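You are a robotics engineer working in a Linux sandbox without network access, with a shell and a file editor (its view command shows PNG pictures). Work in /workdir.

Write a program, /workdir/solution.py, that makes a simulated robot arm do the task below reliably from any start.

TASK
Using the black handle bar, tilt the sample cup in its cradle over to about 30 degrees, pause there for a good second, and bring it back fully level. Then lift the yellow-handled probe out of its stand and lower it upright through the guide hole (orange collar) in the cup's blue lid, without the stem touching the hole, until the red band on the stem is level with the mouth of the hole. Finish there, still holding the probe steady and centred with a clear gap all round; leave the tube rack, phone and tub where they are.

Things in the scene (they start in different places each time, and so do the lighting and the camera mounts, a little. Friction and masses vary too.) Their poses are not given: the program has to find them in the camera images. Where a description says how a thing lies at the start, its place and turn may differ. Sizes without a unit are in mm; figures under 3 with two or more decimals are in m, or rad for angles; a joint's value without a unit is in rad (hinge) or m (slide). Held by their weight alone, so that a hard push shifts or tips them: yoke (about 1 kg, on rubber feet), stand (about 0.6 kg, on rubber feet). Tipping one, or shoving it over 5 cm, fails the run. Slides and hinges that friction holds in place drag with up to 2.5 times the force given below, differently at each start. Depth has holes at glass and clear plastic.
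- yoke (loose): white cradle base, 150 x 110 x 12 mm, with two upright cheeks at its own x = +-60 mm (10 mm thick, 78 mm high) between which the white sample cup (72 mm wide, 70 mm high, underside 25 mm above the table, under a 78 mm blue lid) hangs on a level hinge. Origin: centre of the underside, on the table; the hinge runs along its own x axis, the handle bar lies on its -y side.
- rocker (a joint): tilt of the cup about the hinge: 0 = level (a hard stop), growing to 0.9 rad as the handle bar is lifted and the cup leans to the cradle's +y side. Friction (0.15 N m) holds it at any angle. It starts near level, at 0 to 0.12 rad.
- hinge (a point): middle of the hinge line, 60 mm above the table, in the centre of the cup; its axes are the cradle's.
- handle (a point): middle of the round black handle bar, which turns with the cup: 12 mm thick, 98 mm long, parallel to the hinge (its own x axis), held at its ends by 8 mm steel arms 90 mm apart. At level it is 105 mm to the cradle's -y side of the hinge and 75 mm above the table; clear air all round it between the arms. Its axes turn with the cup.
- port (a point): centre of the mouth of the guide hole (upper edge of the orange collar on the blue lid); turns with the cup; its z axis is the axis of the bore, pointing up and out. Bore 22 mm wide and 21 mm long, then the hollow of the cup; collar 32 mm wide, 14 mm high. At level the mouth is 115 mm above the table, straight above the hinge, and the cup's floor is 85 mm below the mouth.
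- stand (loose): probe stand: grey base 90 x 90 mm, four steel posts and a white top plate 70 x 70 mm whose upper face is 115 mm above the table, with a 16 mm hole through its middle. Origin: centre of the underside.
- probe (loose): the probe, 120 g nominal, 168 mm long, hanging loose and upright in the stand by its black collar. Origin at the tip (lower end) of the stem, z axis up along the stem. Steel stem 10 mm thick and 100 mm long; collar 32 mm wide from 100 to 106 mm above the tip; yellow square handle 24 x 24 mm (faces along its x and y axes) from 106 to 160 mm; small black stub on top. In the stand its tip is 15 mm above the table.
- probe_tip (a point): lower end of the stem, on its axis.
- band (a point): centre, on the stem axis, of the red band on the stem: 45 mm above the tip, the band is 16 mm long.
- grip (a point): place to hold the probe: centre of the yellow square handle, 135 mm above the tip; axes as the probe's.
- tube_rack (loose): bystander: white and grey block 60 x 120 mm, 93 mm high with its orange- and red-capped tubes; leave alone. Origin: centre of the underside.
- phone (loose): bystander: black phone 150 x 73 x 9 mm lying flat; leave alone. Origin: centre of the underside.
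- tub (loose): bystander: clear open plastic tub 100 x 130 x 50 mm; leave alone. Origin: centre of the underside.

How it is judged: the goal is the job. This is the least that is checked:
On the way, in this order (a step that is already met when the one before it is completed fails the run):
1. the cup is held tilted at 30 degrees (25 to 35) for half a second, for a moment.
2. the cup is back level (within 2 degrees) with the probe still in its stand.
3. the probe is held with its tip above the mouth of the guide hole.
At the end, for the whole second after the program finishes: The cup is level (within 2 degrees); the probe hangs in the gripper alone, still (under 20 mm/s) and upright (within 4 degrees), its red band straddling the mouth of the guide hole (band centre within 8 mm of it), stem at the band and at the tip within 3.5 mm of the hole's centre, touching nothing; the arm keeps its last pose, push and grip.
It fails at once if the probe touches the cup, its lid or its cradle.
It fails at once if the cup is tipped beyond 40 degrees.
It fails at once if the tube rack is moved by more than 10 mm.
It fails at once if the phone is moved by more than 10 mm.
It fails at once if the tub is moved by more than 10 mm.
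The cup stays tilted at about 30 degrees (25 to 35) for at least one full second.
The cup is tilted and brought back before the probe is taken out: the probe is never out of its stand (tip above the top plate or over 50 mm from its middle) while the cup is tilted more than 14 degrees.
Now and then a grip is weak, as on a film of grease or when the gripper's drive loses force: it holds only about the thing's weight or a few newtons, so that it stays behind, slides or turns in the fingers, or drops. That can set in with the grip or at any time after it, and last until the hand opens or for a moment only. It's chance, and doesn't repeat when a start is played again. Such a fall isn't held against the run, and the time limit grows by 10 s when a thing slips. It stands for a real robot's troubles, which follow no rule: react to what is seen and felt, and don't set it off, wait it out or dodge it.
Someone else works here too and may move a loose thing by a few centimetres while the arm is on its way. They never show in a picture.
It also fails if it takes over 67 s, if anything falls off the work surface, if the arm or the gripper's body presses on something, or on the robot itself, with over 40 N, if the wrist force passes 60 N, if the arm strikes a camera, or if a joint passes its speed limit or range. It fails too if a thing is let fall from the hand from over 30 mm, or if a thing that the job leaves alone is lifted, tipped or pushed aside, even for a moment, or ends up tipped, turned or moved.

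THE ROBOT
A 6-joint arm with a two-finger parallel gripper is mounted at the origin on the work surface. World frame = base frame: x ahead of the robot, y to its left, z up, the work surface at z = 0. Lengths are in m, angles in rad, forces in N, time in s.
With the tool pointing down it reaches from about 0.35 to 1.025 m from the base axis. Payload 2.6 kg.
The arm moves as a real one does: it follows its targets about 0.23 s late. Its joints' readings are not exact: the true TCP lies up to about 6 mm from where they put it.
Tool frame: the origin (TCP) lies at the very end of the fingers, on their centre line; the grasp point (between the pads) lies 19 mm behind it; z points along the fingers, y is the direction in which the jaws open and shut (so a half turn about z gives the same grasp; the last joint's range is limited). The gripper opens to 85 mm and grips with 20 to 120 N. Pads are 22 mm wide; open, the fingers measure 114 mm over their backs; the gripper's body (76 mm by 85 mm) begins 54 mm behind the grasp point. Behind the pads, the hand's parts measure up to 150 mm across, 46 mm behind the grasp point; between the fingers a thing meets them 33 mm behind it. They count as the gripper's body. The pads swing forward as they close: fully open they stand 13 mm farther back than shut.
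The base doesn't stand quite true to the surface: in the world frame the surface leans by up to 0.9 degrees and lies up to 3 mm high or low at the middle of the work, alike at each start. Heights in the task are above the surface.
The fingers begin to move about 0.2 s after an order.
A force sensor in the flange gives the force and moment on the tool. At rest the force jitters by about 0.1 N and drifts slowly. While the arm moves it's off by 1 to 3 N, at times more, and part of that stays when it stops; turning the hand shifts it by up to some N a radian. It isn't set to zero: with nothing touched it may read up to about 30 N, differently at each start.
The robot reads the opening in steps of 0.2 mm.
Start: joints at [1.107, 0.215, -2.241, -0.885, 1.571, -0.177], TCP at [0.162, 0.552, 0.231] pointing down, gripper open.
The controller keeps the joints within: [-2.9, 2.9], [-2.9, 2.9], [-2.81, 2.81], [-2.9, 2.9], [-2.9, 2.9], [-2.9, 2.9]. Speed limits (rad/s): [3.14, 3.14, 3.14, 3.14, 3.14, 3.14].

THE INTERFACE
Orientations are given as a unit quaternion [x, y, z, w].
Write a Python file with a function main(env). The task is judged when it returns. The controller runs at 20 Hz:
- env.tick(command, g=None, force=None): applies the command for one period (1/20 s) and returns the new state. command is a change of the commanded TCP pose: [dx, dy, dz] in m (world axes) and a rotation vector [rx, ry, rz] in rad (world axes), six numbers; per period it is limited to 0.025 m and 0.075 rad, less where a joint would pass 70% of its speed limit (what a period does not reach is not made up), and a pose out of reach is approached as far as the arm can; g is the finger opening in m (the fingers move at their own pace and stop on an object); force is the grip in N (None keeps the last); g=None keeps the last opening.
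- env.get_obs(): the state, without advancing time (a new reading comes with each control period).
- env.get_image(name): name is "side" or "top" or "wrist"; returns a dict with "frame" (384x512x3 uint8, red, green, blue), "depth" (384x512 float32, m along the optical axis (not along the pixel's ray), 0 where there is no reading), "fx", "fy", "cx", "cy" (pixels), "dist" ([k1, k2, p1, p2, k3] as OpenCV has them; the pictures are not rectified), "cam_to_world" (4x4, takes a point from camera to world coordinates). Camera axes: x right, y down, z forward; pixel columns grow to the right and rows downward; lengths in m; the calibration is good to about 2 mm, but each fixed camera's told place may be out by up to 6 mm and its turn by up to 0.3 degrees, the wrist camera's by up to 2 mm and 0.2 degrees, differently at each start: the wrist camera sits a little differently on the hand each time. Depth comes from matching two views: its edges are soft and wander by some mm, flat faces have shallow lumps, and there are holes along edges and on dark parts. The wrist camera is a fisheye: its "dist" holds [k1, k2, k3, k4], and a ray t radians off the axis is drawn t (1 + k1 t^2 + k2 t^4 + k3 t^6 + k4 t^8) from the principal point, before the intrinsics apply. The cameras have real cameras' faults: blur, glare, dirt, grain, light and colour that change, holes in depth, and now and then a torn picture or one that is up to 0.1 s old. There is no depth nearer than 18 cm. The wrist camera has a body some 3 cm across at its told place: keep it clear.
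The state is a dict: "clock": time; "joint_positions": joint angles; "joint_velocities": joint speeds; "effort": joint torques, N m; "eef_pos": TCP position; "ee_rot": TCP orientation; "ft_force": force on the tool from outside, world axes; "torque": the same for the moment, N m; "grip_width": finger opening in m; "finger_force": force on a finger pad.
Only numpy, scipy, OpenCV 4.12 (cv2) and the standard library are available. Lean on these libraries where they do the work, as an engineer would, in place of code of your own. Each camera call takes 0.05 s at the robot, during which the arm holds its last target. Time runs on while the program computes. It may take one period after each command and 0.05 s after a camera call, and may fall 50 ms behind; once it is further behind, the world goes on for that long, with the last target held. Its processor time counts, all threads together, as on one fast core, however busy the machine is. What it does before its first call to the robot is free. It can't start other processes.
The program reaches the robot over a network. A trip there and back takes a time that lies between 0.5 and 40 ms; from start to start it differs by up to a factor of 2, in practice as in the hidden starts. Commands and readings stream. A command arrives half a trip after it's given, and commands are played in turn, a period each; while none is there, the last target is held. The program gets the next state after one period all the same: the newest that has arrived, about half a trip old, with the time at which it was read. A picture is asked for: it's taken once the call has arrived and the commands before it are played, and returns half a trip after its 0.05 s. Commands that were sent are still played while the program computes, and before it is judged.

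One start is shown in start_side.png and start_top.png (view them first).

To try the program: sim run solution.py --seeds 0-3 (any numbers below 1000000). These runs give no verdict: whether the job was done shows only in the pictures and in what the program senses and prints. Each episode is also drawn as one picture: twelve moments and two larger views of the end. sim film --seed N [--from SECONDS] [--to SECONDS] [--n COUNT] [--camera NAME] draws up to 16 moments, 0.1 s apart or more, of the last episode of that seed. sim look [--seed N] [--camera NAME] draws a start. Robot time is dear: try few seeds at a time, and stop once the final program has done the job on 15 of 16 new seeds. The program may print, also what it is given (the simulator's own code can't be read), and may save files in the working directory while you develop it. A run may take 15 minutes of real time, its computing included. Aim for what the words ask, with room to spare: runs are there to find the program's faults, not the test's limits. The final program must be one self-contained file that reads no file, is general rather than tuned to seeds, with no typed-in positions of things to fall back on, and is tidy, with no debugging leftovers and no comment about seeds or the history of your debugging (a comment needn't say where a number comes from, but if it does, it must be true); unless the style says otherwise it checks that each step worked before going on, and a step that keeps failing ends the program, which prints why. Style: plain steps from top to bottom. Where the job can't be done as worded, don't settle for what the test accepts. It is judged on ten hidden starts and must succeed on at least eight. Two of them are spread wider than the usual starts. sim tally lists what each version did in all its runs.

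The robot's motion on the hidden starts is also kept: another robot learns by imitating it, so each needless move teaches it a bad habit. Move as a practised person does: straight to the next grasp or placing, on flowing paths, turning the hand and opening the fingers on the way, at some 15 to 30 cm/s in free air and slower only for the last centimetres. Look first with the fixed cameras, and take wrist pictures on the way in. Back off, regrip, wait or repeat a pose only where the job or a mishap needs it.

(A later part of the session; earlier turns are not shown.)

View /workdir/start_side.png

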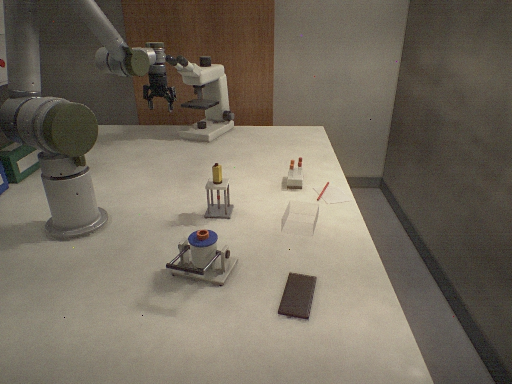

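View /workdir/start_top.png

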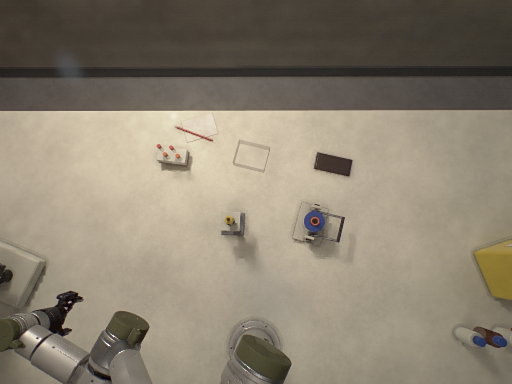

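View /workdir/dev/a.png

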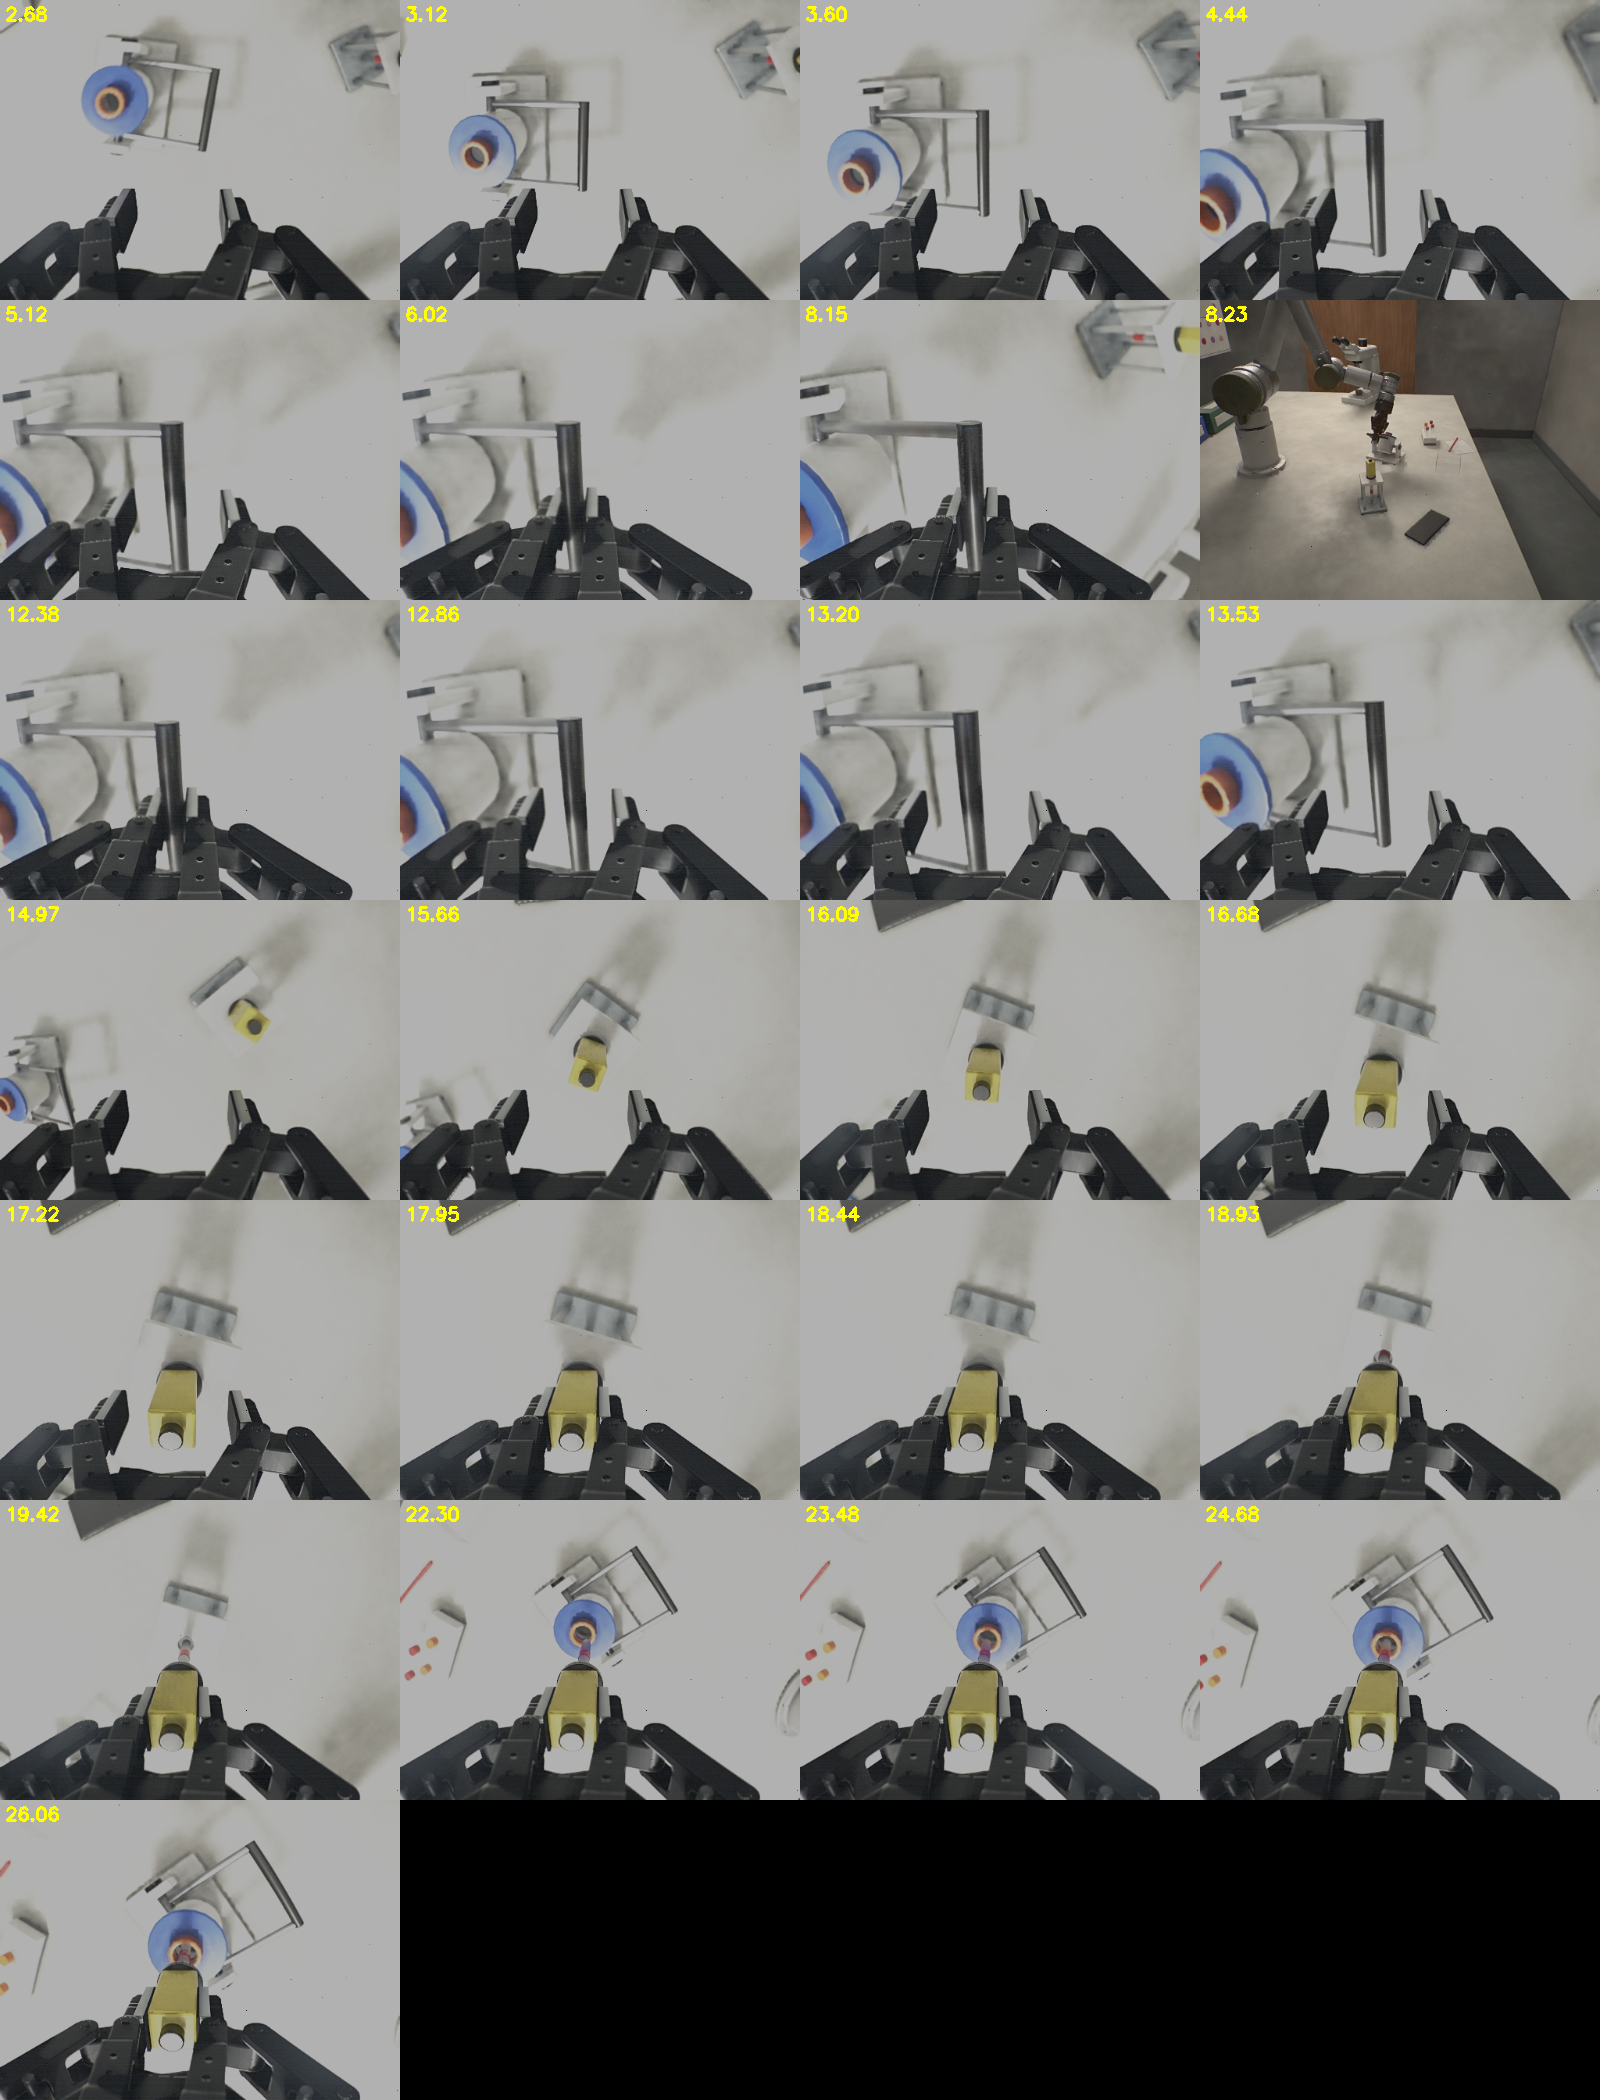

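```bash
cd /workdir; cat > dev/j.py <<'E'
import pickle,sys,numpy as np,cv2,glob
from scipy.spatial.transform import Rotation as Rot
np.set_printoptions(suppress=True,precision=1,linewidth=190,floatmode='fixed')
L=pickle.load(open('dev/r1/run_122332.pkl','rb'));p=np.array([.162,.552,.231]);R=Rot.from_euler('z',1.2849)*Rot.from_euler('x',np.pi)
for k,(c,g,o) in enumerate(L['obs']):
    p=p+c[:3];R=Rot.from_rotvec(c[3:])*R
    if (5.5<o['clock']<14 and k%8==0) or (o['clock']>17 and k%4==0): print('%.2f'%o['clock'],p*1e3,(o['eef_pos']-p)*1e3,(Rot.from_quat(o['ee_rot'])*R.inv()).as_rotvec(degrees=True),np.degrees(o['joint_positions']),o['ft_force'],round(o['finger_force']))
cv2.imwrite('dev/a.png',np.vstack([np.hstack([cv2.resize(i['frame'][130:340,180:290,::-1],None,fx=2.4,fy=2.4,interpolation=cv2.INTER_CUBIC) for n,i,o in pickle.load(open(f,'rb'))['img'][-9:-3]]) for f in sorted(glob.glob('dev/r1/*'))]))
E
python3 dev/j.py
```

View /workdir/dev/a.png

```text
5.53 [478.4  26.3  48.8] [ 0.8 -1.6  4.3] [-1.6  0.7 -0.1] [ -11.3   42.7 -149.0 -102.9   94.1   13.0] [  9.9   2.5 -16.7] 0
5.92 [478.4  26.4  48.5] [-0.2 -1.4  0.4] [-0.3  0.1 -0.0] [ -12.1   44.3 -149.4 -105.2   95.7   12.1] [  7.1  -0.5 -14.7] 29
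6.42 [478.1  25.8  61.6] [ -2.8  -0.2 -12.7] [ 5.4 -1.9 -0.1] [ -11.6   43.4 -149.3 -103.6   94.6   12.8] [ 10.1   3.0 -20.1] 29
6.82 [478.8  27.7  82.4] [ -4.3  -2.0 -16.5] [ 7.0 -2.5 -0.1] [  -6.9   36.1 -147.0  -91.3   85.3   17.5] [  9.9   0.8 -19.8] 29
7.22 [481.2  33.3 102.4] [ -5.7  -4.7 -16.6] [ 7.1 -2.5 -0.2] [  -1.4   29.3 -142.7  -75.1   75.1   23.8] [ 10.0   1.5 -18.8] 29
7.62 [483.0  37.3 111.8] [-5.1 -2.8 -8.3] [ 2.8 -0.6 -0.2] [   3.3   25.1 -137.2  -59.0   66.6   30.4] [  9.4   1.0 -18.3] 29
8.02 [483.0  37.3 111.8] [-2.0 -0.2 -1.8] [ 0.3  0.2 -0.0] [   4.5   24.3 -135.4  -54.5   64.5   32.2] [  8.9   3.3 -21.2] 29
8.58 [483.0  37.3 111.8] [-0.1 -0.2  0.1] [0.0 0.0 0.0] [   4.6   24.2 -135.2  -54.3   64.3   32.3] [  8.9   4.1 -22.7] 29
8.98 [483.0  37.3 111.8] [ 0.0 -0.2  0.3] [0.0 0.0 0.0] [   4.6   24.2 -135.1  -54.3   64.2   32.3] [  8.8   3.9 -22.7] 29
9.38 [482.6  36.4 109.9] [0.5 0.7 2.3] [-1.1  0.5  0.0] [   4.6   24.2 -135.1  -54.3   64.2   32.3] [  9.0   4.1 -23.0] 29
9.78 [479.8  30.1  92.6] [ 5.5  4.8 16.6] [-6.5  2.2  0.1] [   2.9   25.0 -137.7  -61.6   67.4   29.3] [  4.6   4.0 -16.2] 30
10.18 [478.2  26.3  72.3] [ 5.1  0.5 17.9] [-7.3  2.5 -0.0] [  -2.1   29.7 -143.0  -78.1   76.2   22.7] [  3.7   0.7 -13.5] 31
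10.58 [478.0  25.7  63.0] [ 4.6 -2.8  8.7] [-3.1  0.6 -0.0] [  -6.9   36.0 -146.6  -92.1   85.1   17.3] [  5.5  -1.2 -13.7] 32
10.98 [478.0  25.7  60.5] [ 4.7 -2.9  6.1] [-1.7 -0.1  0.0] [  -8.4   38.1 -147.5  -96.1   87.9   15.8] [  5.9  -0.8 -15.4] 31
11.38 [478.0  25.7  58.1] [ 4.9 -2.9  6.0] [-1.6 -0.2  0.0] [  -9.0   39.1 -147.8  -97.8   89.3   15.1] [  4.9  -0.5 -14.9] 31
11.78 [478.1  25.8  55.8] [ 4.8 -3.2  5.7] [-1.6 -0.2  0.0] [  -9.7   40.2 -148.1  -99.5   90.5   14.4] [  5.9  -1.3 -14.9] 31
12.18 [478.1  25.8  55.3] [ 4.9 -3.0  4.3] [-0.9 -0.5  0.0] [ -10.2   40.9 -148.3 -100.7   91.5   14.0] [  6.0  -0.5 -15.5] 31
12.68 [478.1  25.8  55.3] [ 5.9 -1.4  4.6] [-0.5 -0.7  0.0] [ -10.2   41.0 -148.3 -100.8   91.9   14.0] [ 10.2   3.9 -16.7] 0
13.25 [477.8  25.6  91.3] [ -0.4  -0.3 -25.3] [-0.0  0.2 -0.0] [ -10.4   38.6 -148.9  -98.3   92.2   13.9] [  9.1   3.3 -18.2] 0
13.73 [477.1  25.2 187.3] [ -3.4   0.3 -55.1] [ 0.0  0.5 -0.0] [ -10.4   21.7 -148.9  -80.9   92.2   13.8] [  9.4   3.1 -18.4] 0
17.08 [ 499.5 -246.7  139.9] [-0.2 -0.8  3.5] [0.0 0.0 0.2] [ -37.1   24.0 -135.3  -69.5   90.5   20.1] [  7.8   0.6 -15.9] 0
17.37 [ 499.2 -246.8  139.8] [ 0.2 -0.7  0.8] [-0.0 -0.0  0.1] [ -37.1   24.5 -135.4  -70.1   90.5   20.3] [  7.8  -0.0 -17.4] 0
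17.57 [ 498.8 -247.0  139.7] [ 0.5 -0.5  0.7] [-0.0 -0.0  0.2] [ -37.1   24.5 -135.5  -70.2   90.5   20.4] [  7.5  -0.2 -18.4] 0
17.77 [ 498.8 -247.0  139.7] [ 0.5 -0.3  0.7] [-0.0 -0.1  0.1] [ -37.1   24.5 -135.5  -70.3   90.5   20.5] [  8.5   0.3 -17.3] 59
18.05 [ 498.8 -247.0  142.1] [ 0.4 -0.4 -1.8] [-0.0 -0.0  0.0] [ -37.1   24.5 -135.5  -70.3   90.5   20.5] [  8.2   0.6 -16.6] 60
18.25 [ 498.7 -247.1  156.6] [  0.3  -0.2 -16.2] [0.0 0.0 0.0] [ -37.1   24.5 -135.5  -70.1   90.5   20.5] [  8.8  -0.1 -16.8] 60
18.54 [ 498.5 -247.2  179.1] [ -1.0   1.1 -19.8] [0.1 0.1 0.0] [ -37.1   21.1 -135.1  -66.2   90.4   20.5] [  7.6   1.0 -17.7] 59
18.74 [ 498.3 -247.3  201.6] [ -0.6   0.8 -27.5] [0.1 0.1 0.0] [ -37.1   18.7 -134.4  -63.1   90.4   20.5] [  7.6   0.3 -18.5] 59
19.02 [ 498.2 -247.4  224.1] [  0.3   0.5 -20.0] [-0.1 -0.0  0.0] [ -37.1   14.2 -133.1  -57.5   90.4   20.5] [  8.3   0.3 -18.1] 59
19.23 [ 498.0 -247.5  246.6] [ -0.3   1.0 -27.8] [0.1 0.1 0.0] [ -37.1   11.9 -132.1  -54.1   90.4   20.5] [  7.7   0.8 -18.7] 59
19.52 [ 497.9 -247.6  266.7] [  0.5   0.8 -17.1] [-0.1 -0.0  0.0] [ -37.1    7.9 -130.2  -48.3   90.4   20.5] [  8.4   0.5 -17.3] 59
19.72 [ 497.8 -247.6  274.7] [  0.1   1.0 -12.6] [0.0 0.1 0.0] [ -37.1    6.3 -129.2  -45.6   90.4   20.5] [  7.4   0.6 -19.1] 59
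19.92 [ 498.4 -237.1  274.6] [ -0.3 -10.5  -2.2] [-0.1 -0.0 -0.1] [ -37.1    5.2 -128.4  -43.8   90.4   20.5] [  8.2  -0.1 -18.2] 59
20.12 [ 500.7 -198.6  274.1] [ -1.6 -44.2   2.3] [-0.3 -0.2 -0.1] [ -36.7    4.6 -128.4  -43.3   90.4   21.1] [  8.0  -0.7 -18.8] 59
20.32 [ 503.6 -149.6  273.5] [ -2.9 -60.1   1.8] [-0.2 -0.1 -0.1] [ -33.7    3.2 -129.9  -43.3   90.4   24.0] [  8.6   0.2 -18.9] 59
20.52 [ 506.5 -100.5  272.9] [ -2.9 -63.1   1.9] [-0.2 -0.0  0.0] [ -29.3    1.6 -131.7  -43.3   90.4   28.3] [  6.6  -0.2 -18.2] 59
20.72 [509.4 -51.5 272.3] [ -3.1 -63.8   1.8] [-0.2  0.0  0.0] [ -24.3    0.3 -133.0  -43.3   90.4   33.3] [  8.1  -0.2 -19.5] 59
20.92 [512.3  -2.5 271.7] [ -3.3 -64.1   1.6] [-0.3  0.1  0.1] [ -19.1   -0.3 -133.8  -43.3   90.4   38.5] [  7.2  -0.2 -19.9] 59
21.12 [515.3  46.6 271.1] [ -3.7 -64.4   1.5] [-0.3  0.1  0.0] [ -13.7   -0.5 -134.0  -43.3   90.5   43.9] [  8.8   0.4 -19.0] 59
21.32 [518.1  93.9 270.5] [ -6.6 -62.2   1.4] [-0.3  0.2  0.1] [  -8.2   -0.3 -133.9  -43.3   90.6   49.4] [  7.2   1.5 -19.0] 59
21.52 [519.5 118.4 270.2] [ -5.4 -40.3   1.3] [-0.3  0.1  0.1] [  -2.9    0.7 -133.0  -43.5   90.7   54.6] [  7.4   0.5 -19.3] 59
21.72 [519.6 120.1 270.2] [ -3.2 -11.7   1.1] [-0.2  0.1  0.1] [   0.4    1.7 -132.1  -43.7   90.8   57.9] [  7.9   1.0 -18.6] 59
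21.92 [519.6 120.1 270.2] [-1.1 -2.9  0.3] [-0.1  0.1  0.0] [   1.3    2.3 -131.6  -43.9   90.9   58.9] [  7.6   0.4 -18.0] 59
22.12 [519.6 120.1 270.2] [-0.3 -1.2  0.2] [-0.0  0.0 -0.0] [   1.5    2.5 -131.5  -43.9   90.9   59.1] [  7.8   0.3 -18.8] 59
22.40 [519.9 120.2 269.2] [-0.3 -0.6  1.2] [-0.0  0.0 -0.0] [   1.6    2.5 -131.5  -44.0   90.9   59.2] [  7.5   0.8 -18.8] 59
22.60 [521.8 120.6 263.4] [-1.4 -0.8  6.7] [-0.0 -0.1  0.0] [   1.6    2.7 -131.5  -44.2   90.9   59.2] [  7.3   0.5 -18.6] 59
22.80 [524.4 121.3 255.3] [-0.9 -0.9 11.6] [-0.0 -0.2  0.0] [   1.6    3.4 -131.5  -45.1   91.0   59.2] [  7.9   1.5 -18.6] 59
23.00 [525.4 121.5 252.0] [-0.6 -0.7  6.5] [-0.0 -0.1  0.0] [   1.7    4.6 -131.8  -46.5   91.0   59.3] [  7.1  -0.2 -18.2] 59
23.20 [525.4 121.5 252.0] [ 0.1 -0.4  1.7] [-0.0 -0.0  0.0] [   1.7    5.3 -132.1  -47.4   91.0   59.3] [  6.7   1.3 -18.9] 59
23.40 [525.4 121.5 252.0] [ 0.3 -0.3  0.8] [-0.0 -0.0  0.0] [   1.7    5.5 -132.1  -47.6   91.0   59.3] [  7.6   0.9 -18.6] 59
23.68 [525.4 121.5 248.5] [ 0.2 -0.3  4.0] [ 0.0 -0.0  0.0] [   1.7    5.5 -132.2  -47.7   91.0   59.3] [  7.2   0.6 -18.1] 59
23.88 [525.4 121.6 239.6] [ 0.3 -0.3 10.2] [ 0.0 -0.0  0.0] [   1.7    5.9 -132.4  -48.3   91.0   59.3] [  7.9   0.6 -18.7] 59
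24.08 [525.4 121.6 230.7] [ 0.2 -0.3 11.3] [0.1 0.0 0.0] [   1.7    6.9 -132.9  -49.8   91.0   59.3] [  7.9   0.4 -19.0] 59
24.28 [525.4 121.6 227.1] [-0.0 -0.0  6.0] [0.1 0.1 0.0] [   1.7    8.1 -133.5  -51.6   91.0   59.4] [  8.3   0.6 -18.5] 59
24.48 [525.4 121.6 227.1] [0.0 0.0 1.5] [0.1 0.0 0.0] [   1.8    8.7 -133.9  -52.6   91.0   59.4] [  7.1   0.7 -19.0] 59
24.77 [525.4 121.6 226.1] [0.2 0.1 1.6] [ 0.1 -0.0  0.0] [   1.8    8.9 -134.0  -52.9   91.0   59.4] [  6.9   1.5 -18.3] 59
24.98 [525.5 121.7 220.1] [0.2 0.0 6.8] [-0.0 -0.1  0.0] [   1.8    9.0 -134.0  -53.1   91.0   59.4] [  7.7   0.5 -18.5] 59
25.18 [525.6 121.8 210.7] [ 0.1 -0.1 11.2] [-0.1 -0.1 -0.0] [   1.8    9.8 -134.3  -54.1   91.0   59.4] [  7.4   0.2 -18.7] 59
25.38 [525.7 122.0 201.7] [-0.1 -0.2 11.6] [-0.2 -0.1 -0.0] [   1.8   11.0 -134.8  -55.8   91.0   59.4] [  8.2  -0.0 -18.1] 59
25.57 [525.7 122.0 197.0] [-0.2 -0.3  7.3] [-0.3 -0.0 -0.0] [   1.8   12.3 -135.3  -57.5   91.0   59.4] [  8.5  -0.0 -19.2] 59
25.77 [525.7 122.0 196.6] [-0.2  0.4  2.1] [-0.1  0.0  0.0] [   1.8   13.2 -135.6  -58.6   91.1   59.4] [  7.5   0.8 -18.0] 59
25.98 [525.7 122.0 196.6] [0.0 0.4 0.8] [-0.0 -0.0  0.1] [   1.7   13.4 -135.7  -59.0   91.2   59.3] [  7.6   0.3 -17.8] 59
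```

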